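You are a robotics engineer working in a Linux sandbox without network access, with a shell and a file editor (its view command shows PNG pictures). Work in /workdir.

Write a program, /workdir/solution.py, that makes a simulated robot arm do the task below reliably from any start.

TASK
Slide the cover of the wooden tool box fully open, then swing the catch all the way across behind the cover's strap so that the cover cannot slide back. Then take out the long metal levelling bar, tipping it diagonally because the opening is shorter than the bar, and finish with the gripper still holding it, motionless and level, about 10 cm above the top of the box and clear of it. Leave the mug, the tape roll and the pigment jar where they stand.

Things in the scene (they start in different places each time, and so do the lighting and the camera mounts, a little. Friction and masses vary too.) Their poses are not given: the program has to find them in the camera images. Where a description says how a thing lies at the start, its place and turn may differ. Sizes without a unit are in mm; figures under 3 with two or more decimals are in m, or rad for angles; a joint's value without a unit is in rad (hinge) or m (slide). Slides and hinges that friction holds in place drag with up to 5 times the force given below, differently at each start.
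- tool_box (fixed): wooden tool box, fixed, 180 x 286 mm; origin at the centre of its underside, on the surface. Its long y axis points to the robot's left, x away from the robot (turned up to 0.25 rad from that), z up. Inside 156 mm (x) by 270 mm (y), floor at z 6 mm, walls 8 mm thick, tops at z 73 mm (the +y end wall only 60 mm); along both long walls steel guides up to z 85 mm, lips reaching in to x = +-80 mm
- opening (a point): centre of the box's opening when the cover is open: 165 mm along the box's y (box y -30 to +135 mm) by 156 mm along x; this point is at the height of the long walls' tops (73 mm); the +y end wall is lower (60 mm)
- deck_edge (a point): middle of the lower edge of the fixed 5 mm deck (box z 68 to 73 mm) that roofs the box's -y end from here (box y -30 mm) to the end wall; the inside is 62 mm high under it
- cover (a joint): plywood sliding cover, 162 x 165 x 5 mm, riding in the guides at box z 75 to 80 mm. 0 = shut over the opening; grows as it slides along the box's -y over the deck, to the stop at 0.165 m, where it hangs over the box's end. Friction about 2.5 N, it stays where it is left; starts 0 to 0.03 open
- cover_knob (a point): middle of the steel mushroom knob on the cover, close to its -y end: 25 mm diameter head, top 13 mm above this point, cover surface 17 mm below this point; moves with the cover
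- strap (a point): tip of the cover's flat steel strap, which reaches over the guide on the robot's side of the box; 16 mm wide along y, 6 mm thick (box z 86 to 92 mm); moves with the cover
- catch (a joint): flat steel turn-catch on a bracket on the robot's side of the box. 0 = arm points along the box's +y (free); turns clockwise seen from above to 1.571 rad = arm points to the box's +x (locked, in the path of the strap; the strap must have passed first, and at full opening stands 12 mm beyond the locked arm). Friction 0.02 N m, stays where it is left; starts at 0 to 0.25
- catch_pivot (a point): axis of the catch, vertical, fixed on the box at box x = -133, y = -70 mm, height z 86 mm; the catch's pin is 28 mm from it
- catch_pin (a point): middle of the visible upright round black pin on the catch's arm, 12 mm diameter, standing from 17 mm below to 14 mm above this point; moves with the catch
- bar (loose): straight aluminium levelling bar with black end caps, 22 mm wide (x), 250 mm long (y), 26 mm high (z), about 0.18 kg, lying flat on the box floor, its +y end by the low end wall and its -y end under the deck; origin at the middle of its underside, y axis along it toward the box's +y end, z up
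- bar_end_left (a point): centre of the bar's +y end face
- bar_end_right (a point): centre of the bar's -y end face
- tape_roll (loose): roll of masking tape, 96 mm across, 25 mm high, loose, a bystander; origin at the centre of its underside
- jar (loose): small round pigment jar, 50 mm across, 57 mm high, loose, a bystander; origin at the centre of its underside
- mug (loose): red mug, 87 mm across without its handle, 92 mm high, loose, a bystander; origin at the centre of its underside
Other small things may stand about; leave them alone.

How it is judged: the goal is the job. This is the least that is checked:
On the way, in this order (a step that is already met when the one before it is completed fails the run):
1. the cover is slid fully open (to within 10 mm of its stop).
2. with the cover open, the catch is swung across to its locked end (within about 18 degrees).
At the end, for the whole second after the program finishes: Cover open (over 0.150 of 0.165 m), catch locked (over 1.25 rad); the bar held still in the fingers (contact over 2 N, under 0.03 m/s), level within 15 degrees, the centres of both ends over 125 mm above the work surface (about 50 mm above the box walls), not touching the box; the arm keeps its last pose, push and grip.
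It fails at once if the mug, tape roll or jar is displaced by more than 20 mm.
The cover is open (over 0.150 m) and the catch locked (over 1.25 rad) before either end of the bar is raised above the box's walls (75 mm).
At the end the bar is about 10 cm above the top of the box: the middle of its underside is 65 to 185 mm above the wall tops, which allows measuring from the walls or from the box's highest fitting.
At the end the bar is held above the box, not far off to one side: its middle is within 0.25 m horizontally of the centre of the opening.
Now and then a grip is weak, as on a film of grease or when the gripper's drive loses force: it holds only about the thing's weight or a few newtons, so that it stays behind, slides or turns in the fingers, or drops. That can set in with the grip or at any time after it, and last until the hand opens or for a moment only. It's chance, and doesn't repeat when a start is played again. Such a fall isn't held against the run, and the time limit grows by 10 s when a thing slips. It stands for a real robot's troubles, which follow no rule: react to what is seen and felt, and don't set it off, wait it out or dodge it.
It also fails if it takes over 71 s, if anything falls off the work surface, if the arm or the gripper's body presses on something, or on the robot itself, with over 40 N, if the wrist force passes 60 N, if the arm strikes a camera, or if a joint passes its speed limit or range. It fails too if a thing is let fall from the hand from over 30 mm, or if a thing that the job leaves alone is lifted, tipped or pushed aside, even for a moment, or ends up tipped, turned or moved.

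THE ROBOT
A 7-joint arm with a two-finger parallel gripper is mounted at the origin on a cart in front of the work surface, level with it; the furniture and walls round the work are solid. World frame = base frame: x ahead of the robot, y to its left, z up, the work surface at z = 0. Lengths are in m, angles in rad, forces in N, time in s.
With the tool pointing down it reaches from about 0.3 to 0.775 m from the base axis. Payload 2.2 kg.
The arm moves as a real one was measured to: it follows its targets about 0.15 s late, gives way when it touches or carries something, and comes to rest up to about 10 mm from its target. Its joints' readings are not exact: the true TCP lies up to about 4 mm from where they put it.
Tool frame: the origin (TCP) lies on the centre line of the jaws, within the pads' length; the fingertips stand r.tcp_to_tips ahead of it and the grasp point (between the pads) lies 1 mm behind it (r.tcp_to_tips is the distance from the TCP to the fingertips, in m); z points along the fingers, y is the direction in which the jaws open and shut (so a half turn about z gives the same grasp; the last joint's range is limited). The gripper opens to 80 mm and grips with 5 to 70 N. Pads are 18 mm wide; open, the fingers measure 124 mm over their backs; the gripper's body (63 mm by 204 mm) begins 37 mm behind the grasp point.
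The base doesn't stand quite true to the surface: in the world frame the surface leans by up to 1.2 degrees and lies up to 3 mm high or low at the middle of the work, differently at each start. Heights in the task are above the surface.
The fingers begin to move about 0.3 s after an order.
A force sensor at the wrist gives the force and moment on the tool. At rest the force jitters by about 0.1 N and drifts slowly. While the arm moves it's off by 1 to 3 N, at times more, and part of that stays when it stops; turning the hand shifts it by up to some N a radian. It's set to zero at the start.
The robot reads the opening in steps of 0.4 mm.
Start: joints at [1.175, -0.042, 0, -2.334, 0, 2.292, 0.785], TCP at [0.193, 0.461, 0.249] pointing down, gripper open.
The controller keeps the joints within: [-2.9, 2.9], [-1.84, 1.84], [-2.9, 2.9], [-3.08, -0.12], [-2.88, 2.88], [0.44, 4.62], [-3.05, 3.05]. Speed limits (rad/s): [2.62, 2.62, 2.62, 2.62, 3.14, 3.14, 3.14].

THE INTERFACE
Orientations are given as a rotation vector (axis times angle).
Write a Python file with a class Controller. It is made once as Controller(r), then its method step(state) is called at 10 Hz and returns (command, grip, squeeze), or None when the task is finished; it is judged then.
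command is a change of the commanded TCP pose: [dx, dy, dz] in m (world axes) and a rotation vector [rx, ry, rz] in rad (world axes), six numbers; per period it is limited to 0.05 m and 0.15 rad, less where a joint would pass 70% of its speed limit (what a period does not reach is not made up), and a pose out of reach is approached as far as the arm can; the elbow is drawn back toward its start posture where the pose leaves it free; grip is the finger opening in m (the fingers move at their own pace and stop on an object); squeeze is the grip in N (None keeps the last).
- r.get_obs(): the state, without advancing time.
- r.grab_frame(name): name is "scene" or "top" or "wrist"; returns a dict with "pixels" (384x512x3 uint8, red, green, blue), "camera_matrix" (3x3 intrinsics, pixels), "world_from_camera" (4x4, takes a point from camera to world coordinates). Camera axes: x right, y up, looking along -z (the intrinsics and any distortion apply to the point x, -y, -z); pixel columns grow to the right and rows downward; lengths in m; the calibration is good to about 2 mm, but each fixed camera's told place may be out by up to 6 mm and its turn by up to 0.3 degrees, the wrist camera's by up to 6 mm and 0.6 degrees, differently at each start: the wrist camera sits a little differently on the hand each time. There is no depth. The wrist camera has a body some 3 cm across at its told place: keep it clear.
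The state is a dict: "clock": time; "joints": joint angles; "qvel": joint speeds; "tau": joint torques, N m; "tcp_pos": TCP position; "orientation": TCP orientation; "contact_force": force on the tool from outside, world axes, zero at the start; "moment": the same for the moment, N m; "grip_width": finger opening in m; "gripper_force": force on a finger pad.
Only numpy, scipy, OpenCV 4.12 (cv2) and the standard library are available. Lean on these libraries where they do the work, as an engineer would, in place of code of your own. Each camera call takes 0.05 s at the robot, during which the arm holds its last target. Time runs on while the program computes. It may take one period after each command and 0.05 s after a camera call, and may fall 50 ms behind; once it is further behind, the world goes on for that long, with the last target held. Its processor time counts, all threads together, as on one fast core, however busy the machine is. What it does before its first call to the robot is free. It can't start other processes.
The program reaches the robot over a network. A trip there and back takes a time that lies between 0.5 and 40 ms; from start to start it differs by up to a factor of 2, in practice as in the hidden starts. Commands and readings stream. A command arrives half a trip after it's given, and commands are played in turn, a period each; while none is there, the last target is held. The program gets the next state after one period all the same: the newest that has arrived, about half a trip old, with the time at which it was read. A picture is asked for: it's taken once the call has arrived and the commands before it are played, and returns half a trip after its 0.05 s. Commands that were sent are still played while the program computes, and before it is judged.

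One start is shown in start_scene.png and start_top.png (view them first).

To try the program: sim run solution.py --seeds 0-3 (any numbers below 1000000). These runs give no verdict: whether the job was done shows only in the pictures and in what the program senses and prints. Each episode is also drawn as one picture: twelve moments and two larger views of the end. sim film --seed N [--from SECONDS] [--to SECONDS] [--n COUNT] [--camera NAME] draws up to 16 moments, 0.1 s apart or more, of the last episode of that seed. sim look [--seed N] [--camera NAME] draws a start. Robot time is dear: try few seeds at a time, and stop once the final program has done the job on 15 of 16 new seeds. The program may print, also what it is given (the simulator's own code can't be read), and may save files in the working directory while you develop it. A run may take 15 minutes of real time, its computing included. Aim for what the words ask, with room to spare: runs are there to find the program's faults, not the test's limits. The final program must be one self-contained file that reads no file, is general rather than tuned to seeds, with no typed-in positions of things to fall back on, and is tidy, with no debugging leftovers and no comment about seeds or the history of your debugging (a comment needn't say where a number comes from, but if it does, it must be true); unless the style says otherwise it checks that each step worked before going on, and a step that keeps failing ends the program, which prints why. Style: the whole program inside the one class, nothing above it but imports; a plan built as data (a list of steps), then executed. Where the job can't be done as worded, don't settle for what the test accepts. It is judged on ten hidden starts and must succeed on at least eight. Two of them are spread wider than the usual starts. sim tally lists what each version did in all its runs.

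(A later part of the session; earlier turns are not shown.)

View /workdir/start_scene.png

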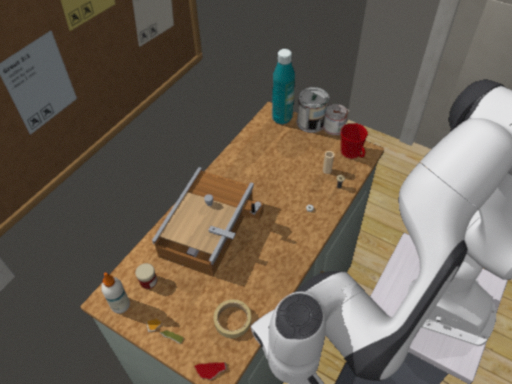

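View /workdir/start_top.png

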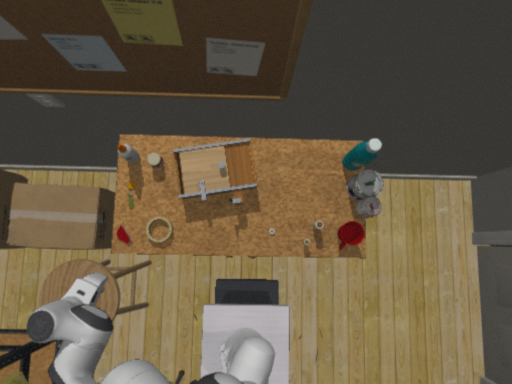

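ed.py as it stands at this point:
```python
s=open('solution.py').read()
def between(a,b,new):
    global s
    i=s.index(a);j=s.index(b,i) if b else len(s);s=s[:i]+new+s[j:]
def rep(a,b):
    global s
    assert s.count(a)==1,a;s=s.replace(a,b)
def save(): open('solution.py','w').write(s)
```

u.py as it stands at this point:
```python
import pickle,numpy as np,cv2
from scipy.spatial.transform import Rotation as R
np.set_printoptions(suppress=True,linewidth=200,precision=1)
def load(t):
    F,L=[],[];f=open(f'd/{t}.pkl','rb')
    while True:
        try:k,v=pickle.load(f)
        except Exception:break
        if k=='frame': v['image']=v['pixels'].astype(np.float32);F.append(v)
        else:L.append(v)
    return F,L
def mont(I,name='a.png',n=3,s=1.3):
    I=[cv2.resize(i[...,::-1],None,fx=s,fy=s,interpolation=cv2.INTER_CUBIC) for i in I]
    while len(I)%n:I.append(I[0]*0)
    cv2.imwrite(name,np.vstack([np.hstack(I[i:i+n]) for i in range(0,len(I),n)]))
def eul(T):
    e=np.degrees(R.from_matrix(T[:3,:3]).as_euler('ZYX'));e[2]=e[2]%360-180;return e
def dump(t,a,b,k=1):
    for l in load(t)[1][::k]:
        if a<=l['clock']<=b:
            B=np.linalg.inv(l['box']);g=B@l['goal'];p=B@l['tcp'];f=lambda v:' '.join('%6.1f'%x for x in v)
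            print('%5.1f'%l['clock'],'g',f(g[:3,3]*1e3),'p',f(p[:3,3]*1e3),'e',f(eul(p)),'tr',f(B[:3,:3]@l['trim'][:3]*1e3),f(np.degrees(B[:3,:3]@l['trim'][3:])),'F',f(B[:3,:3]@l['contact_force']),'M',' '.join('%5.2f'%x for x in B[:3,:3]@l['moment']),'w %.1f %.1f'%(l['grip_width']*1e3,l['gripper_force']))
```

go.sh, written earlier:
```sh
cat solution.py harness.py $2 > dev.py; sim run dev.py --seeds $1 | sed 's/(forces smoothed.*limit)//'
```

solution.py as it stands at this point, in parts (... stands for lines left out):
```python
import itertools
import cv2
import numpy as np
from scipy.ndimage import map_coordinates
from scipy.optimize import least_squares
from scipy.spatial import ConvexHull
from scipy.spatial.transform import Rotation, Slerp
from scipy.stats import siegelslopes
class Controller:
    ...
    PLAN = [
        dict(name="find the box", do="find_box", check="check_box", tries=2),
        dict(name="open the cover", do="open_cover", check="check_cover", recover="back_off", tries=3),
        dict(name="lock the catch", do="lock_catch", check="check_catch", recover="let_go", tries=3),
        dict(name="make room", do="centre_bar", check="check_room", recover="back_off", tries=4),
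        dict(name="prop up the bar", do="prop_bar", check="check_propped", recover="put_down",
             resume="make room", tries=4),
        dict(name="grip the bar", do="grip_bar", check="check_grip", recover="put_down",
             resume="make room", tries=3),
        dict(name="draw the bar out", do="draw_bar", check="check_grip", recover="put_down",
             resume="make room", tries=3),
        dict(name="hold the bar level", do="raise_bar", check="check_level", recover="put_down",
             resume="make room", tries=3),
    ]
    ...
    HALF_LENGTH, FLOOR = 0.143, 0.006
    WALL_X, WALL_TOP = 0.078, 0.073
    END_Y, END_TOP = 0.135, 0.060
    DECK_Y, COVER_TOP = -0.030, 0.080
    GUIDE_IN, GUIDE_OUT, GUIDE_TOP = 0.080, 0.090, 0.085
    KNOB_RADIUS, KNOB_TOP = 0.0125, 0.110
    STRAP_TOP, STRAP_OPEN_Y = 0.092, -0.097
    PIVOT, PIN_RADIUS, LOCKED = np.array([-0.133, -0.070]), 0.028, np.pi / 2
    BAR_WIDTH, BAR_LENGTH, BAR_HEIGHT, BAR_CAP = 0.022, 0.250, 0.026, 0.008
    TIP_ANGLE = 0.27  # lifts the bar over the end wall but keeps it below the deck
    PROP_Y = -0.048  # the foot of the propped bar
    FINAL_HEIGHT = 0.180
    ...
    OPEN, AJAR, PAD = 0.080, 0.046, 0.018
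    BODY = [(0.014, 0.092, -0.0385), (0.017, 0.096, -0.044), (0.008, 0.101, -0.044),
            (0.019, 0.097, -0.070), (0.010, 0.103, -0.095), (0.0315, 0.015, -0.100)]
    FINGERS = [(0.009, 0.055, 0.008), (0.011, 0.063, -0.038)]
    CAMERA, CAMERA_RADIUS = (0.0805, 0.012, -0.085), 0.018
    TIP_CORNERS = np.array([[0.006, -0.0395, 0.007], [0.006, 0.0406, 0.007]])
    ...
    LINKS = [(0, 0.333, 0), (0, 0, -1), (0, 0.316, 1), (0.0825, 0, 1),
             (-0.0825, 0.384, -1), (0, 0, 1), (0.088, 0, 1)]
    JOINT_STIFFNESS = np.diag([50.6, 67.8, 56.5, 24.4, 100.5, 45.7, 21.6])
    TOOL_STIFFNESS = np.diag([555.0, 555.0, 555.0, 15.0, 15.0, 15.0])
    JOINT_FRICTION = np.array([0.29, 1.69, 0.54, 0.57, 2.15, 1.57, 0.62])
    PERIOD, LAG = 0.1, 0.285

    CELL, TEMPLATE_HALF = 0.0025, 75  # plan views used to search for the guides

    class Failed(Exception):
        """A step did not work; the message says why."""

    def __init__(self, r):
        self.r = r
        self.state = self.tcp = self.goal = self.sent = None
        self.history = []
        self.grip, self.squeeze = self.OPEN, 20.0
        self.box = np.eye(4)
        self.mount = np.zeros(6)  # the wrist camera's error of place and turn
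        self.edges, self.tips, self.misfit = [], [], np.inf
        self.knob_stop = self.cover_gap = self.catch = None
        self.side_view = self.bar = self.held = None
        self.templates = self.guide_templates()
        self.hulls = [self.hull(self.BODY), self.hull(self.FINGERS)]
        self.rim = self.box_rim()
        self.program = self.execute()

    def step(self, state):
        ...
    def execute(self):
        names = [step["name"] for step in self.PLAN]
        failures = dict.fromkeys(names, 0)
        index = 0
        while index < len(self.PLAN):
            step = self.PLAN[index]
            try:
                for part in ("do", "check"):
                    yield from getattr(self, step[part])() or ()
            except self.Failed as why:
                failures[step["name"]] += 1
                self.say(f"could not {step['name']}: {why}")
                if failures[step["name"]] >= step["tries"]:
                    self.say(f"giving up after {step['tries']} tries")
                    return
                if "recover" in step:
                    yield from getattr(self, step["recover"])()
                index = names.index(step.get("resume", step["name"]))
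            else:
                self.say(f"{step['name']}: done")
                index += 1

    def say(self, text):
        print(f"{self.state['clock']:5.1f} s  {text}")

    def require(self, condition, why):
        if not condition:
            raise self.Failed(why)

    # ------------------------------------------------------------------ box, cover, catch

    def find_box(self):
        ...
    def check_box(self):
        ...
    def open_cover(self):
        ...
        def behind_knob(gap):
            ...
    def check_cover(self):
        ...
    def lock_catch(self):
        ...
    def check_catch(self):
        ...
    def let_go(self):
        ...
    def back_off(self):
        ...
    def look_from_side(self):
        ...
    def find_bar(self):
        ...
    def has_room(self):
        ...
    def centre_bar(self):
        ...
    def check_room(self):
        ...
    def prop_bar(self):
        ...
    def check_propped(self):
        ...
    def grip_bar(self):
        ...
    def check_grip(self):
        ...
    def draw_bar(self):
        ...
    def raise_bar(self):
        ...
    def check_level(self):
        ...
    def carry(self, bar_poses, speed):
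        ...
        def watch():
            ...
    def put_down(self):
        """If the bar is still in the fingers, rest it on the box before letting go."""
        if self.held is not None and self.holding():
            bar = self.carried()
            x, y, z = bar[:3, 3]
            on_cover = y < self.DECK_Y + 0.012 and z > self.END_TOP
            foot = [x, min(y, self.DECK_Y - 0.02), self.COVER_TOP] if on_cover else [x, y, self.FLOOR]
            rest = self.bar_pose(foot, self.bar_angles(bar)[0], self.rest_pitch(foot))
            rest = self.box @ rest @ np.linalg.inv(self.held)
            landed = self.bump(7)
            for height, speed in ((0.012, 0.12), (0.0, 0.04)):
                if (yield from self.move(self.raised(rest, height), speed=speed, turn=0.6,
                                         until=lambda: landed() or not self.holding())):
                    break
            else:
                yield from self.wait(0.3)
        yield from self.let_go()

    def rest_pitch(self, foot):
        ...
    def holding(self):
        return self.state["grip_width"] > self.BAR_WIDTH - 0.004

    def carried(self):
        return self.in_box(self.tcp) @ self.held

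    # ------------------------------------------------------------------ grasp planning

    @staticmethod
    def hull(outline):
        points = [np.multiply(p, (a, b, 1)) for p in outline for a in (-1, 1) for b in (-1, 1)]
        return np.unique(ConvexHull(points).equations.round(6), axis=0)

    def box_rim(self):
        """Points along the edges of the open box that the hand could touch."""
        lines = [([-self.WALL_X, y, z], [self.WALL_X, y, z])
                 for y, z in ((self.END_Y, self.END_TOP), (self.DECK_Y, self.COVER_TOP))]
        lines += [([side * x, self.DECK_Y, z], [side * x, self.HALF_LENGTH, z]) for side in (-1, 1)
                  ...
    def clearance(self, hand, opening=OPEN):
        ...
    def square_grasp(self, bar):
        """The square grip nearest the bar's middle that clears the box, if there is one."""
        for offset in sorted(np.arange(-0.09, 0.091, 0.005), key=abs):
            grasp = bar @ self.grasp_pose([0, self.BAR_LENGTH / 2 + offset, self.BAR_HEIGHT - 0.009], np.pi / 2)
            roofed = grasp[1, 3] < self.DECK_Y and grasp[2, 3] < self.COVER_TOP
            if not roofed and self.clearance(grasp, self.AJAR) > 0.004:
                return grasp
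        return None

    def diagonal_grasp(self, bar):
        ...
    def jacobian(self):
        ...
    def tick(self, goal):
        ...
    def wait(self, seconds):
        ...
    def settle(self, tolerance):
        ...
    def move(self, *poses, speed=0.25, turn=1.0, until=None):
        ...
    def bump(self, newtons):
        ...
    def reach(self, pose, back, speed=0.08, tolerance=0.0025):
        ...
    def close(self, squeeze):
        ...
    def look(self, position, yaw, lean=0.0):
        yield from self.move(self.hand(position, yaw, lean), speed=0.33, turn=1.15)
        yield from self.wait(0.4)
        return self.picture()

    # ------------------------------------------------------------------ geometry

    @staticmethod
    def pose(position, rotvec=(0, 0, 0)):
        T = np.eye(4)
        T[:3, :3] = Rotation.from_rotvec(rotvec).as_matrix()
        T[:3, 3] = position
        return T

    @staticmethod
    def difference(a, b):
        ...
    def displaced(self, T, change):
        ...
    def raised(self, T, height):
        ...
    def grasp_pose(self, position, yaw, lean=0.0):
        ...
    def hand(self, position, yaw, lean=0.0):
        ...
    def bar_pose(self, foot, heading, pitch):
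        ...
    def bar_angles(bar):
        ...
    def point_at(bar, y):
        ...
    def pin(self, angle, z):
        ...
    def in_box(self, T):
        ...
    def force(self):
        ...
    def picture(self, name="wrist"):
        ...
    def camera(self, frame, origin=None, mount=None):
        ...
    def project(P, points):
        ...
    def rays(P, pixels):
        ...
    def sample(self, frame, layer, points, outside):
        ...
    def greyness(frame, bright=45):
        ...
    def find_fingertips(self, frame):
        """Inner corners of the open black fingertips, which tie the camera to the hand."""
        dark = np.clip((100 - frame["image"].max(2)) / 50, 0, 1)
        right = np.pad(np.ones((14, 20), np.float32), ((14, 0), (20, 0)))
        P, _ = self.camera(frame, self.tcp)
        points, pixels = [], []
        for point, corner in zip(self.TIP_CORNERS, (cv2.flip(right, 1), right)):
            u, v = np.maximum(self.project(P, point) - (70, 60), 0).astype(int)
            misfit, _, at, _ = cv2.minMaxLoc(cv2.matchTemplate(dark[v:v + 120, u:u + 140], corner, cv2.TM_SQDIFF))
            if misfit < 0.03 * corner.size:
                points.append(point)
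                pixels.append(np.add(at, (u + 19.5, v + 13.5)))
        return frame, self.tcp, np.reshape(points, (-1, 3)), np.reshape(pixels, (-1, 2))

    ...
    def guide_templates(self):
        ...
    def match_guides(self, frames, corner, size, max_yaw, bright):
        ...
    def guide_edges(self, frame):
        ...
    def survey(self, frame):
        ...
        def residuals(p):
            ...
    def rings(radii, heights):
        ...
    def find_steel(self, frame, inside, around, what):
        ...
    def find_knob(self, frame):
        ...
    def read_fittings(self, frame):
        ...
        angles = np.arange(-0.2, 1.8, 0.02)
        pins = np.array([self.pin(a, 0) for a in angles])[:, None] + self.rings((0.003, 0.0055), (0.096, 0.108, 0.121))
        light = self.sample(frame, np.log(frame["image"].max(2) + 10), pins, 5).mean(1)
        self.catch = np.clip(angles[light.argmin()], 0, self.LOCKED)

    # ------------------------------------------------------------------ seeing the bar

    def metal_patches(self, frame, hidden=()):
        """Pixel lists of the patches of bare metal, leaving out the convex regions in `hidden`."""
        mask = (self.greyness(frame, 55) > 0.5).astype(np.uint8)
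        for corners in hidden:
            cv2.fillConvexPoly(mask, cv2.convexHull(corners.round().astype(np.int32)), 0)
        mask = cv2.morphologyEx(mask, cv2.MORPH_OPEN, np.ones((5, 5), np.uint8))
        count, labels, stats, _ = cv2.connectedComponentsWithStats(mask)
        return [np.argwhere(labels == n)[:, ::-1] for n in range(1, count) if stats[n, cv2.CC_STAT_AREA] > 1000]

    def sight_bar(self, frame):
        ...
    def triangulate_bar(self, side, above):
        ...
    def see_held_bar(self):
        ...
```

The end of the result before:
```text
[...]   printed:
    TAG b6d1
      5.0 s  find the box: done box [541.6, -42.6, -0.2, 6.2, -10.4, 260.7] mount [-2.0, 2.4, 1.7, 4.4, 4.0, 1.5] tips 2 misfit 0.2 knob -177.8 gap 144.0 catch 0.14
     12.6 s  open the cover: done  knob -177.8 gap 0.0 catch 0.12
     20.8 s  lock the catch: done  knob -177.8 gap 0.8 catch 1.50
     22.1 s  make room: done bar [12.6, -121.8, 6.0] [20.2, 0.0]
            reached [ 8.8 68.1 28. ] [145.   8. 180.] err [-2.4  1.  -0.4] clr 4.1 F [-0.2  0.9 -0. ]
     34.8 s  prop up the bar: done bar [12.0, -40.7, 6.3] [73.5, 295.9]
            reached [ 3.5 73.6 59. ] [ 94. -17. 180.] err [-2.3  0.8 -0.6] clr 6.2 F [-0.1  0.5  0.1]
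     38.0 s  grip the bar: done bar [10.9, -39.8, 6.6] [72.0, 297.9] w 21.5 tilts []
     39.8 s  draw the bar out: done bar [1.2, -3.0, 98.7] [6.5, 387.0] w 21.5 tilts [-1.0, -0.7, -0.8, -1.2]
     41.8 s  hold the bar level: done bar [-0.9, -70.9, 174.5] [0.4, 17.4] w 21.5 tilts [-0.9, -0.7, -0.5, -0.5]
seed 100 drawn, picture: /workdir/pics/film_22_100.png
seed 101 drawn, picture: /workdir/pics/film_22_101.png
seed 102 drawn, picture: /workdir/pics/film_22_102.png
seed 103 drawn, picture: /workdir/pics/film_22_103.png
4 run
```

```bash
cd /workdir; python3 - <<'E'
import ed
from ed import *
rep("on_cover = y < self.DECK_Y + 0.012 and z > self.END_TOP","on_cover = z > (self.END_TOP if y < self.DECK_Y else self.COVER_TOP + 0.015)")
between("    class Failed","    def __init__","")
ed.s=ed.s.replace("self.Failed","RuntimeError")
rep("    def require(self, condition, why):\n",'    @staticmethod\n    def require(condition, why):\n        """Fail the current step unless the condition holds."""\n')
rep("        self.edges, self.tips, self.misfit = [], [], np.inf\n","        self.edges, self.tips, self.misfit = [], None, np.inf  # sightings that fix the box and the mount\n")
rep("        self.side_view = self.bar = self.held = None\n","        self.side_view = None\n        self.bar = None  # the bar's pose in the box, while it lies where it was seen\n        self.held = None  # the bar's pose in the tool frame, while it is gripped\n")
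rep("frame, hidden=())","frame, hidden)")
save()
E
mk(){ cat > $1 <<E

_B2=Controller
class Controller(_B2):
    _n=0
    def step(s,st):
        if s._n==0 and s.squeeze==60 and s.in_box(s.tcp)[2,3]>$2:
            s._n=1; st=dict(st,gripper_force=5.); print('INJECT')
        return super().step(st)
E
}
mk f4.py .115; mk f5.py .17; sh go.sh 7 f4.py; sh go.sh 23 f5.py; sed -n 1,365p solution.py
```

```text
seed 7: ran (65.73 s, 0.42 s of it while the program computed)
  peaks : {'wrist_N': 19.07, 'joint_speed': 0.52}
  printed:
    TAG 2ccf
      4.8 s  find the box: done box [606.0, 153.9, 9.1, 20.1, -14.7, 142.6] mount [1.4, 0.9, 1.5, 5.7, 1.5, 0.0] tips 1 misfit 0.2 knob -177.3 gap 141.0 catch 0.16
     12.3 s  open the cover: done  knob -177.3 gap 1.5 catch 0.10
     20.5 s  lock the catch: done  knob -177.3 gap 2.0 catch 1.46
     21.8 s  make room: done bar [-1.8, -119.2, 6.0] [38.7, 0.0]
            reached [-9.1 70.7 28. ] [144.  -8. 180.] err [-2.1 -0.4  0.2] clr 4.2 F [-0.8  0.4  0.1]
     34.1 s  prop up the bar: done bar [13.6, -67.1, 7.8] [92.4, 251.6]
            reached [ 2.4 54.1 56.7] [ 95. -14. 180.] err [-2.   0.4 -0.3] clr 5.0 F [-0.9 -0.2 -0.6]
     37.4 s  grip the bar: done bar [13.1, -66.3, 8.7] [95.4, 252.7] w 21.5 tilts []
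    INJECT
     38.9 s  could not draw the bar out: the grip has lost its force bar [9.0, 4.1, 53.7] [41.7, 518.1] w 21.5 tilts [-0.4, -1.0, -0.8]
     44.8 s  make room: done bar [6.4, -114.3, 6.0] [49.0, 0.0]
            reached [-2.7 70.5 28. ] [145.   0. 180.] err [-2.3 -0.4  0. ] clr 5.6 F [-0.5  0.2 -0.4]
     57.1 s  prop up the bar: done bar [-0.7, -44.8, 8.3] [11.3, 280.1]
            reached [-2.  70.6 59.2] [ 91. -16. 180.] err [-2.   0.6 -0.7] clr 6.8 F [-0.6  0.7 -0. ]
     60.5 s  grip the bar: done bar [-0.7, -44.6, 9.0] [14.6, 281.2] w 21.5 tilts []
     62.4 s  draw the bar out: done bar [0.5, 0.9, 107.7] [6.2, 378.9] w 21.5 tilts [-0.3, -0.8, -0.6, -1.2]
     64.3 s  hold the bar level: done bar [0.4, -71.7, 174.9] [-0.7, 20.4] w 21.5 tilts [-1.2, -0.4, -0.1, -0.2]
seed 7 drawn, picture: /workdir/pics/film_23_7.png
1 run
seed 23: ran (53.37 s, 0.28 s of it while the program computed)
  peaks : {'wrist_N': 19.38, 'joint_speed': 0.49}
  printed:
    TAG b861
      5.0 s  find the box: done box [649.6, 105.3, 5.1, -10.1, -6.9, -57.8] mount [-0.1, 2.8, -3.5, 5.6, 4.5, 4.2] tips 2 misfit 0.1 knob -177.3 gap 143.3 catch 0.16
     12.7 s  open the cover: done  knob -177.3 gap 0.5 catch 0.14
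     20.9 s  lock the catch: done  knob -177.3 gap 1.0 catch 1.50
     22.2 s  make room: done bar [-0.3, -119.6, 6.0] [-34.7, -0.0]
            reached [ 6.3 70.2 28. ] [ 34.  -4. 180.] err [-2.6  0.2  0.3] clr 5.2 F [ 0.1 -0.8 -0.3]
     34.8 s  prop up the bar: done bar [3.5, -35.8, 7.0] [19.1, 300.8]
            reached [ 1.3 78.5 60.3] [ 91. -17. 180.] err [-2.2 -0.6 -0.9] clr 7.5 F [-0.1  0.4 -0.2]
     38.1 s  grip the bar: done bar [2.5, -35.8, 7.4] [16.8, 302.3] w 21.5 tilts []
     40.0 s  draw the bar out: done bar [1.2, -2.4, 99.1] [5.0, 401.2] w 21.5 tilts [-0.7, 0.2, -0.2, -0.7]
    INJECT
     40.2 s  could not hold the bar level: the grip has lost its force bar [-0.2, 0.6, 113.7] [4.4, 366.7] w 21.5 tilts []
     46.2 s  make room: done bar [-2.6, -53.3, 81.5] [2.7, -113.5]
     46.2 s  prop up the bar: done bar [-2.6, -53.3, 81.5] [2.7, -113.5]
            reached [-2.9 72.8 84.2] [ 90.   7. 180.] err [-2.1  0.2 -1. ] clr 19.7 F [-0.1  0.7 -0.3]
     49.4 s  grip the bar: done bar [-4.2, -52.8, 81.0] [2.5, -112.6] w 21.5 tilts []
     50.2 s  draw the bar out: done bar [-3.0, -53.0, 121.9] [-2.7, -102.8] w 21.5 tilts [0.4, 0.5]
     52.0 s  hold the bar level: done bar [-2.1, -71.9, 177.5] [1.5, 2.8] w 21.5 tilts [0.5, 0.7, 0.6, 0.7]
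seed 23 drawn, picture: /workdir/pics/film_24_23.png
1 run
import itertools

import cv2
import numpy as np
from scipy.ndimage import map_coordinates
from scipy.optimize import least_squares
from scipy.spatial import ConvexHull
from scipy.spatial.transform import Rotation, Slerp
from scipy.stats import siegelslopes


class Controller:
    """Opens the tool box, locks its catch and takes out the levelling bar.

    Held across the box, the gripper's body lands on the guides before the fingers reach
    the bar. So the hand enters the opening diagonally, pinches the bar between the edges
    of its pads and props it on the low end wall, where it can be gripped at its middle.

    Positions are in the box's frame and poses are 4x4 matrices. Hand poses that go to the
    arm are in the world frame. A bar pose has its origin at the bar's "foot", the middle
    of the lower edge of its -y end. Actions are generators of one command per period.
    """

    # A step that fails runs "recover" and goes back to "resume" (by default itself).
    PLAN = [
        dict(name="find the box", do="find_box", check="check_box", tries=2),
        dict(name="open the cover", do="open_cover", check="check_cover", recover="back_off", tries=3),
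        dict(name="lock the catch", do="lock_catch", check="check_catch", recover="let_go", tries=3),
        dict(name="make room", do="centre_bar", check="check_room", recover="back_off", tries=4),
        dict(name="prop up the bar", do="prop_bar", check="check_propped", recover="put_down",
             resume="make room", tries=4),
        dict(name="grip the bar", do="grip_bar", check="check_grip", recover="put_down",
             resume="make room", tries=3),
        dict(name="draw the bar out", do="draw_bar", check="check_grip", recover="put_down",
             resume="make room", tries=3),
        dict(name="hold the bar level", do="raise_bar", check="check_level", recover="put_down",
             resume="make room", tries=3),
    ]

    # The box and the bar.
    HALF_LENGTH, FLOOR = 0.143, 0.006
    WALL_X, WALL_TOP = 0.078, 0.073
    END_Y, END_TOP = 0.135, 0.060
    DECK_Y, COVER_TOP = -0.030, 0.080
    GUIDE_IN, GUIDE_OUT, GUIDE_TOP = 0.080, 0.090, 0.085
    KNOB_RADIUS, KNOB_TOP = 0.0125, 0.110
    STRAP_TOP, STRAP_OPEN_Y = 0.092, -0.097
    PIVOT, PIN_RADIUS, LOCKED = np.array([-0.133, -0.070]), 0.028, np.pi / 2
    BAR_WIDTH, BAR_LENGTH, BAR_HEIGHT, BAR_CAP = 0.022, 0.250, 0.026, 0.008
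    TIP_ANGLE = 0.27  # lifts the bar over the end wall but keeps it below the deck
    PROP_Y = -0.048  # the foot of the propped bar
    FINAL_HEIGHT = 0.180

    # The hand, in the tool frame. Outlines are mirrored in x and y.
    OPEN, AJAR, PAD = 0.080, 0.046, 0.018
    BODY = [(0.014, 0.092, -0.0385), (0.017, 0.096, -0.044), (0.008, 0.101, -0.044),
            (0.019, 0.097, -0.070), (0.010, 0.103, -0.095), (0.0315, 0.015, -0.100)]
    FINGERS = [(0.009, 0.055, 0.008), (0.011, 0.063, -0.038)]
    CAMERA, CAMERA_RADIUS = (0.0805, 0.012, -0.085), 0.018
    TIP_CORNERS = np.array([[0.006, -0.0395, 0.007], [0.006, 0.0406, 0.007]])

    # The arm: links as (a, d, sin alpha), and the model used to cancel joint friction.
    LINKS = [(0, 0.333, 0), (0, 0, -1), (0, 0.316, 1), (0.0825, 0, 1),
             (-0.0825, 0.384, -1), (0, 0, 1), (0.088, 0, 1)]
    JOINT_STIFFNESS = np.diag([50.6, 67.8, 56.5, 24.4, 100.5, 45.7, 21.6])
    TOOL_STIFFNESS = np.diag([555.0, 555.0, 555.0, 15.0, 15.0, 15.0])
    JOINT_FRICTION = np.array([0.29, 1.69, 0.54, 0.57, 2.15, 1.57, 0.62])
    PERIOD, LAG = 0.1, 0.285

    CELL, TEMPLATE_HALF = 0.0025, 75  # plan views used to search for the guides

    def __init__(self, r):
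        self.r = r
        self.state = self.tcp = self.goal = self.sent = None
        self.history = []
        self.grip, self.squeeze = self.OPEN, 20.0
        self.box = np.eye(4)
        self.mount = np.zeros(6)  # the wrist camera's error of place and turn
        self.edges, self.tips, self.misfit = [], None, np.inf  # sightings that fix the box and the mount
        self.knob_stop = self.cover_gap = self.catch = None
        self.side_view = None
        self.bar = None  # the bar's pose in the box, while it lies where it was seen
        self.held = None  # the bar's pose in the tool frame, while it is gripped
        self.templates = self.guide_templates()
        self.hulls = [self.hull(self.BODY), self.hull(self.FINGERS)]
        self.rim = self.box_rim()
        self.program = self.execute()

    def step(self, state):
        self.state = state
        self.tcp = self.pose(state["tcp_pos"], state["orientation"])
        if self.goal is None:
            self.goal = self.sent = self.tcp
            self.history = [(state["clock"] - self.PERIOD, self.tcp)]
        return next(self.program, None)

    def execute(self):
        names = [step["name"] for step in self.PLAN]
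        failures = dict.fromkeys(names, 0)
        index = 0
        while index < len(self.PLAN):
            step = self.PLAN[index]
            try:
                for part in ("do", "check"):
                    yield from getattr(self, step[part])() or ()
            except RuntimeError as why:
                failures[step["name"]] += 1
                self.say(f"could not {step['name']}: {why}")
                if failures[step["name"]] >= step["tries"]:
                    self.say(f"giving up after {step['tries']} tries")
                    return
                if "recover" in step:
                    yield from getattr(self, step["recover"])()
                index = names.index(step.get("resume", step["name"]))
            else:
                self.say(f"{step['name']}: done")
                index += 1

    def say(self, text):
        print(f"{self.state['clock']:5.1f} s  {text}")

    @staticmethod
    def require(condition, why):
        """Fail the current step unless the condition holds."""
        if not condition:
            raise RuntimeError(why)

    # ------------------------------------------------------------------ box, cover, catch

    def find_box(self):
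        """Rough pose from the fixed cameras, then a fit to two wrist views."""
        self.tips = self.tips or self.find_fingertips(self.picture())
        if not self.edges:
            self.box = np.eye(4)
            self.match_guides([self.picture("top"), self.picture("scene")], (0.2, -0.5), (310, 400), 1.0, 85)
        self.edges = []
        for position, yaw, lean in (([-0.06, 0.0, 0.31], 0.0, -0.3), ([-0.03, -0.03, 0.35], np.pi / 2, -0.3)):
            frame = yield from self.look(position, yaw, lean)
            self.match_guides([frame], (-0.2275, -0.2275), (183, 183), 0.08, 45)
            self.survey(frame)

    def check_box(self):
        self.require(self.misfit < 0.001, "the guides do not fit the pictures")
        frame = self.edges[-1][0]
        self.read_fittings(frame)
        self.knob_stop = self.find_knob(frame) - self.cover_gap

    def open_cover(self):
        """Push the knob until the stop is felt, the hand across the box so that it does not overhang the end."""
        def behind_knob(gap):
            y = self.knob_stop + gap + self.KNOB_RADIUS + self.PAD / 2
            return self.hand([0, y, self.KNOB_TOP - 0.010], np.pi / 2)

        self.grip = 0.008
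        yield from self.reach(behind_knob(self.cover_gap + 0.009), 0.028)
        yield from self.move(behind_knob(0.003), speed=0.11, until=lambda: self.force()[1] > 25)
        enough = np.clip(self.force()[1] + 8, 16, 24)
        yield from self.move(behind_knob(-0.024), speed=0.025, until=lambda: self.force()[1] > enough)
        yield from self.move(self.tcp @ self.pose([0.005, 0, 0]), speed=0.1)
        yield from self.back_off()

    def check_cover(self):
        self.read_fittings((yield from self.look([-0.09, -0.11, 0.23], np.pi / 2)))
        self.require(self.cover_gap < 0.006, f"the cover is {self.cover_gap * 1000:.0f} mm short of its stop")

    def lock_catch(self):
        """Hold the pin lightly, jaws along the chord of its arc, and lead it round into its stop."""
        arc = [self.pin(angle, 0.113) for angle in np.linspace(self.catch, self.LOCKED, 12)]
        arc = [self.hand(point, np.pi / 4) for point in arc + [arc[-1] - (0, 0.009, 0)]]
        self.grip = 0.034
        yield from self.reach(arc[0], 0.035)
        width = yield from self.close(6)
        self.require(width > 0.006, "the fingers missed the pin")
        yield from self.move(*arc[1:], speed=0.04, until=lambda: np.linalg.norm(self.force()) > 25)
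        yield from self.wait(0.4)
        yield from self.let_go()

    def check_catch(self):
        yield from self.look_from_side()
        self.read_fittings(self.side_view)
        self.require(self.catch > self.LOCKED - 0.15, f"the catch stands at {self.catch:.2f} rad")
        self.require(self.cover_gap < 0.010, "the cover has slid back")

    def let_go(self):
        """Stop pushing, open the fingers and back off."""
        yield from self.move(self.tcp, speed=0.15)
        self.grip = min(self.state["grip_width"] + 0.022, self.OPEN)
        self.held = None
        yield from self.wait(0.4)
        yield from self.back_off()

    def back_off(self):
        yield from self.move(self.raised(self.goal, max(0.15 - self.in_box(self.tcp)[2, 3], 0.01)))

    # ------------------------------------------------------------------ the bar

    def look_from_side(self):
        self.grip = self.OPEN
        self.side_view = yield from self.look([-0.09, 0.03, 0.31], np.pi / 2)

    def find_bar(self):
        """Locate the bar, unless it has not been touched since it was last seen."""
        if self.bar is not None:
            return
        if self.side_view is None:
            yield from self.look_from_side()
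        side, self.side_view = self.side_view, None
        above = yield from self.look([0.02, 0.05, 0.28], np.pi / 2, -0.3)
        if len(self.edges) < 3:
            self.survey(above)
        self.bar = self.triangulate_bar(side, above)

    def has_room(self):
        return self.square_grasp(self.bar) is not None or self.diagonal_grasp(self.bar)[0] > 0.003

    def centre_bar(self):
        """If the bar lies too near a wall, push its free end to the middle with the shut fingers."""
        yield from self.find_bar()
        if self.has_room():
            return
        bar, self.bar = self.bar, None
        y = 0.085
        x, _, z = self.point_at(bar, y) + (0, 0, self.BAR_HEIGHT)
        side, touching = np.sign(x), (self.BAR_WIDTH + self.PAD) / 2
        pushes = ([self.grasp_pose([at + side * touching, y, z], yaw, -side * np.cos(yaw) * lean)
                   for at in (x + side * 0.007, 0, side * 0.004)]
                  for lean, yaw in itertools.product(np.linspace(0, 0.4, 5), (0, np.pi)))
        push = next((p for p in pushes if all(self.clearance(pose, 0) > 0.003 for pose in p)), None)
        self.require(push, "the fingers do not fit between the bar and the wall")
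        start, end, clear = (self.box @ pose for pose in push)
        self.grip = 0.0
        yield from self.reach(start, 0.03)
        yield from self.move(end, speed=0.04, until=self.bump(10))
        yield from self.wait(0.2)
        yield from self.move(clear, speed=0.04)
        yield from self.back_off()

    def check_room(self):
        yield from self.find_bar()
        self.require(self.has_room(), "the hand does not fit beside the bar")

    def prop_bar(self):
        """Pinch the bar diagonally, tip it up on its foot and draw it onto the low end wall."""
        if self.square_grasp(self.bar) is not None:
            return
        bar, self.bar = self.bar, None
        _, pinch = self.diagonal_grasp(bar)
        self.grip = self.OPEN
        yield from self.reach(self.box @ pinch, 0.035, speed=0.03, tolerance=0.0015)
        yield from self.close(25)
        self.require(self.holding(), "the fingers missed the bar")

        # The pinch swings the bar round until its foot meets a long wall.
        in_bar = np.linalg.inv(bar) @ pinch
        along, sense = in_bar[1, 3], -np.sign(in_bar[0, 0])
        swing = self.WALL_X - self.BAR_WIDTH / 2 - sense * pinch[0, 3]
        heading = sense * np.arcsin(np.clip(swing / along, 0, 0.55))
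        foot = np.r_[pinch[:2, 3] + along * np.array([np.sin(heading), -np.cos(heading)]), self.FLOOR]
        tipped = self.bar_pose(foot, heading, self.TIP_ANGLE)
        # Above the guides the hand turns toward square, as far as the pads' friction lets it.
        square = self.grasp_pose([0, along, in_bar[2, 3]], np.pi / 2 + sense * 0.2)
        propped = [0, self.PROP_Y, self.FLOOR]
        path = [tipped @ np.linalg.inv(self.bar_pose(foot, heading, 0)) @ pinch,
                tipped @ square,
                self.bar_pose(propped, 0, self.rest_pitch(propped) + 0.04) @ square,
                self.bar_pose(propped, 0, self.rest_pitch(propped)) @ square]
        blocked = self.bump(15)
        yield from self.move(*[self.box @ pose for pose in path], speed=0.055, turn=0.6,
                             until=lambda: blocked() or not self.holding())
        self.held = np.linalg.inv(square)
        self.require(self.holding(), "the bar slipped out of the pinch")
        self.require(not blocked(), "the bar has snagged")
        yield from self.wait(0.3)
        yield from self.let_go()

    def check_propped(self):
        yield from self.find_bar()
        self.require(self.square_grasp(self.bar) is not None, "the bar still lies too low for a square grip")

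    def grip_bar(self):
        bar, self.bar = self.bar, None
        grasp = self.square_grasp(bar)
        self.grip = self.AJAR
        yield from self.reach(self.box @ grasp, 0.035, speed=0.06)
        yield from self.close(60)
        self.held = np.linalg.inv(grasp) @ bar

    def check_grip(self):
        self.require(self.holding(), "the bar is not in the fingers")
        self.require(self.state["grip_width"] < self.BAR_HEIGHT + 0.003, "the bar is askew in the fingers")
        self.require(self.state["gripper_force"] > self.squeeze / 2, "the grip has lost its force")

    def draw_bar(self):
        """Steepen the bar while its foot travels out from under the deck, then lift it out."""
        bar = self.carried()
        (x, y, z), (heading, pitch) = bar[:3, 3], self.bar_angles(bar)
        clear = self.DECK_Y + 0.028
        if z < self.END_TOP:
            clear = max(clear, y)
            path = [([x, y + 0.005, z + 0.008], heading, pitch + 0.03),
                    ([x / 2, clear, 0.025], heading / 2, 0.58),
                    ([0, clear, 0.110], 0, 0.38)]
        else:
            path = [([x, y, z + 0.05], heading, pitch)]
        yield from self.carry([self.bar_pose(*point) for point in path], speed=0.09)

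    def raise_bar(self):
        """Level the bar over the opening, allowing for any turn it has taken in the fingers."""
        middle = (self.DECK_Y + self.END_Y) / 2
        final = self.bar_pose([0, middle - self.BAR_LENGTH / 2, self.FINAL_HEIGHT], 0, 0)
        for _ in range(3):
            yield from self.carry([final], speed=0.12)
            yield from self.wait(0.5)
            self.check_grip()
            self.require(self.see_held_bar(), "the bar is not seen to lie along the fingers")
            if abs(self.bar_angles(self.carried())[1]) < 0.07:
                break

    def check_level(self):
        before = self.bar_angles(self.carried())[1]
        yield from self.wait(0.2)
        self.check_grip()
        self.require(self.see_held_bar(), "the bar is not seen to lie along the fingers")
        pitch = self.bar_angles(self.carried())[1]
        self.require(abs(pitch) < 0.12 and abs(pitch - before) < 0.05, "the bar is turning in the fingers")
        self.require(abs(self.carried()[2, 3] - self.FINAL_HEIGHT) < 0.03, "the bar is not at its height")

    def carry(self, bar_poses, speed):
        """Move the held bar through the poses, watching for a slip or a snag."""
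        start, ticks, blocked = self.held, itertools.count(1), self.bump(12)

        def watch():
            self.check_grip()
            self.require(not blocked(), "the bar has snagged")
            if next(ticks) % 4 == 0 and self.see_held_bar():
                turned = np.linalg.norm(self.difference(self.held, start)[3:])
                self.require(turned < 0.2, "the bar has turned in the fingers")

        yield from self.move(*[self.box @ bar @ np.linalg.inv(start) for bar in bar_poses],
                             speed=speed, turn=0.5, until=watch)

    def put_down(self):
        """If the bar is still in the fingers, rest it on the box before letting go."""
        if self.held is not None and self.holding():
            bar = self.carried()
            x, y, z = bar[:3, 3]
            on_cover = z > (self.END_TOP if y < self.DECK_Y else self.COVER_TOP + 0.015)
            foot = [x, min(y, self.DECK_Y - 0.02), self.COVER_TOP] if on_cover else [x, y, self.FLOOR]
            rest = self.bar_pose(foot, self.bar_angles(bar)[0], self.rest_pitch(foot))
            rest = self.box @ rest @ np.linalg.inv(self.held)
            landed = self.bump(7)
            for height, speed in ((0.012, 0.12), (0.0, 0.04)):
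                if (yield from self.move(self.raised(rest, height), speed=speed, turn=0.6,
                                         until=lambda: landed() or not self.holding())):
                    break
            else:
                yield from self.wait(0.3)
        yield from self.let_go()

    def rest_pitch(self, foot):
        """Pitch of a bar that has its foot there and lies on the end wall."""
        return np.arctan2(self.END_TOP - foot[2], self.END_Y - foot[1])

    def holding(self):
        return self.state["grip_width"] > self.BAR_WIDTH - 0.004
```

```bash
cd /workdir; a=$(sim film --seed 7 --from 30 --to 36.5 --n 12 --camera wrist|cut -d' ' -f2); cp $a b.png; a=$(sim film --seed 7 --from 39.8 --to 43.1 --n 12 --camera wrist|cut -d' ' -f2); python3 -c "
from u import *
a=np.vstack([cv2.imread('b.png'),cv2.imread('$a')]);f=load('2ccf')[0][0]['pixels'];print(f[355,20:90:6],f[355,340:420:6].max(1))
cv2.imwrite('a.png',np.vstack([a,cv2.resize(f[290:,:,::-1],(a.shape[1],220))]))"
```

View /workdir/a.png

```text
[[ 25  21  22]
 [ 28  23  29]
 [ 18  15  10]
 [ 14  18  15]
 [ 24  17  15]
 [ 25  25  24]
 [ 17  21  18]
 [146 134 100]
 [134 121  89]
 [142 128  95]
 [155 140 106]
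 [158 145 116]] [152 156  28  21  25  28  24  23  15  26  24  69  77  76]
```

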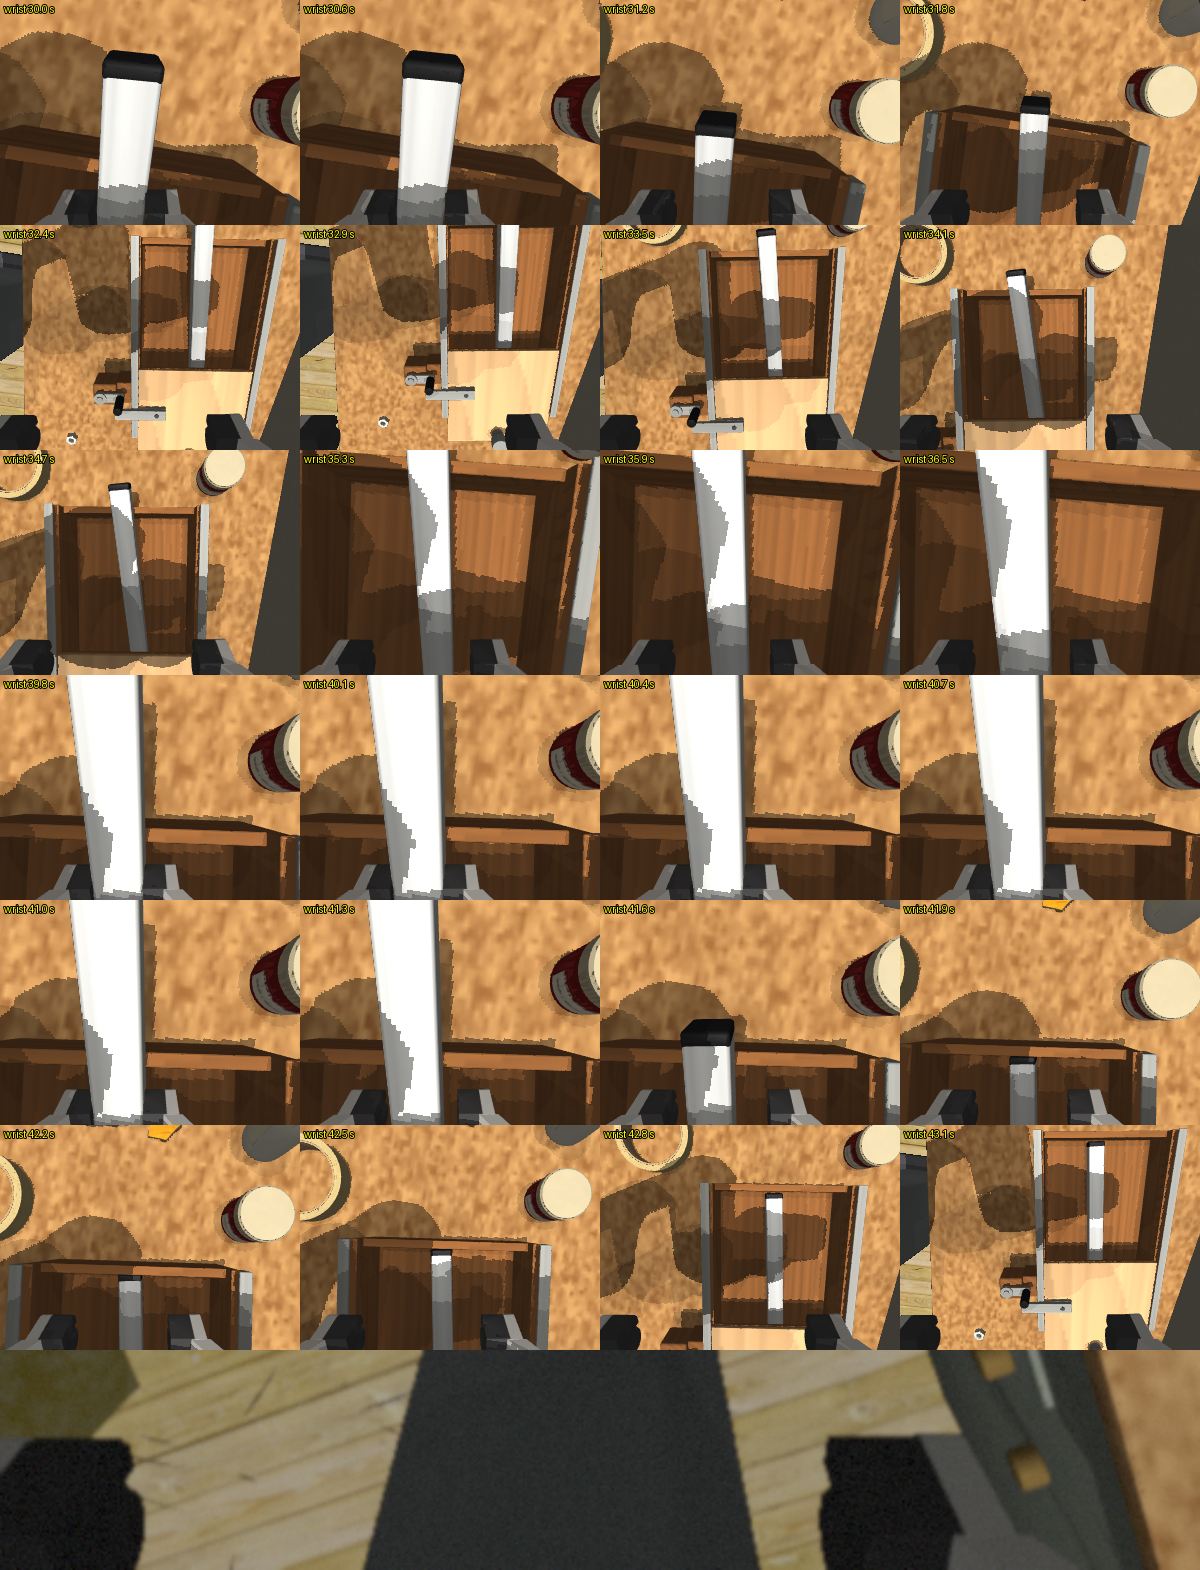

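```bash
cd /workdir; cp solution.py old.py; python3 - <<'E'
from ed import *
rep("PROP_Y = -0.048  # the foot of the propped bar","PROP_Y = -0.080  # foot of the propped bar: flat enough for it not to slide back")
rep("self.AJAR) > 0.004","self.AJAR) > 0.006")
between("            on_cover = z >","        yield from self.let_go()\n\n    def rest_pitch",'''            if z > (self.END_TOP if y < self.DECK_Y else self.COVER_TOP + 0.015):
                feet = [[x, min(y, self.DECK_Y - 0.03), self.COVER_TOP]]
            else:
                feet = [[x, y, self.FLOOR], [x, min(y, self.PROP_Y + 0.005), self.FLOOR]]
            rests = [self.box @ self.bar_pose(foot, self.bar_angles(bar)[0], self.rest_pitch(foot))
                     @ np.linalg.inv(self.held) for foot in feet]
            landed = self.bump(7)

            def done():
                return landed() or not self.holding()

            stopped = yield from self.move(*[self.raised(rest, 0.010) for rest in rests],
                                           speed=0.12, turn=0.6, until=done)
            if not stopped:
                yield from self.move(rests[-1], speed=0.04, until=done)
                yield from self.wait(0.3)
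''')
rep("""        dark = np.clip((100 - frame["image"].max(2)) / 50, 0, 1)\n""","""        dark = -frame["image"].max(2)\n""")
between("            misfit, _, at, _ =","                points.append(point)","""            scores = cv2.matchTemplate(dark[v:v + 120, u:u + 140], corner, cv2.TM_CCOEFF_NORMED)
            _, score, _, at = cv2.minMaxLoc(scores)
            if score > 0.8:
""")
save()
E
python3 - <<'E'
from u import *
import types,glob,old,solution
r=types.SimpleNamespace(tcp_to_tips=.008);a=old.Controller(r);b=solution.Controller(r);mm=cv2.minMaxLoc;S=[]
cv2.minMaxLoc=lambda x:(S.append(mm(x)[1]),mm(x))[1]
for t in glob.glob('d/????.pkl'):
    f=[f for f in load(t[2:6])[0] if f['name']=='wrist'][0];f['image']=cv2.GaussianBlur(f['image'],None,.6);a.tcp=b.tcp=f['tcp']
    p,q=a.find_fingertips(f)[3],b.find_fingertips(f)[3];print(t,q.ravel(),(q-p).ravel() if len(p)==len(q) else p,['%.2f'%s for s in S[-2:]])
E
```

```text
d/14b9.pkl [ 69.5 335.5 362.5 334.5] [ 1.  0. -1. -1.] ['0.97', '0.97']
d/b861.pkl [ 58.5 337.5 362.5 339.5] [ 0. -1. -1. -1.] ['0.95', '0.97']
d/c04d.pkl [ 49.5 334.5 342.5 333.5] [ 1.  0. -1.  0.] ['0.92', '0.97']
d/d32f.pkl [ 51.5 335.5 343.5 333.5] [ 1. -1. -1.  0.] ['0.95', '0.98']
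d/e346.pkl [ 62.5 336.5 354.5 338.5] [ 0.  0.  0. -1.] ['0.96', '0.98']
d/226e.pkl [ 61.5 328.5 360.5 327.5] [ 1. -1. -1.  0.] ['0.95', '0.97']
d/2ccf.pkl [ 55.5 328.5 351.5 326.5] [[352.5 326.5]] ['0.88', '0.97']
d/3666.pkl [ 63.5 336.5 359.5 335.5] [0. 0. 0. 0.] ['0.96', '0.98']
d/3b13.pkl [ 70.5 335.5 357.5 337.5] [ 1.  0. -1.  0.] ['0.96', '0.97']
d/b6d1.pkl [ 74.5 330.5 365.5 331.5] [0. 0. 0. 0.] ['0.96', '0.98']
d/e82d.pkl [ 70.5 335.5 357.5 337.5] [ 1.  0. -1.  0.] ['0.96', '0.97']
d/ac72.pkl [ 56.5 340.5 355.5 341.5] [ 0.  0.  0. -1.] ['0.96', '0.97']
d/dd0b.pkl [ 61.5 328.5 360.5 327.5] [ 1. -1. -1.  0.] ['0.95', '0.97']
d/9151.pkl [ 61.5 328.5 360.5 327.5] [ 1. -1. -1.  0.] ['0.95', '0.97']
d/8cb8.pkl [ 53.5 328.5 345.5 330.5] [ 0.  0. -1. -1.] ['0.95', '0.98']
d/3fb8.pkl [ 77.5 313.5 373.5 316.5] [0. 0. 0. 0.] ['0.95', '0.97']
d/4d36.pkl [ 69.5 339.5 365.5 337.5] [0. 0. 0. 0.] ['0.96', '0.97']
d/7204.pkl [ 61.5 328.5 360.5 327.5] [0. 0. 0. 0.] ['0.93', '0.98']
d/261a.pkl [ 67.5 305.5 349.5 305.5] [0. 0. 0. 0.] ['0.92', '0.97']
d/76f4.pkl [ 74.5 333.5 359.5 335.5] [ 0. -1.  0. -1.] ['0.96', '0.97']
```

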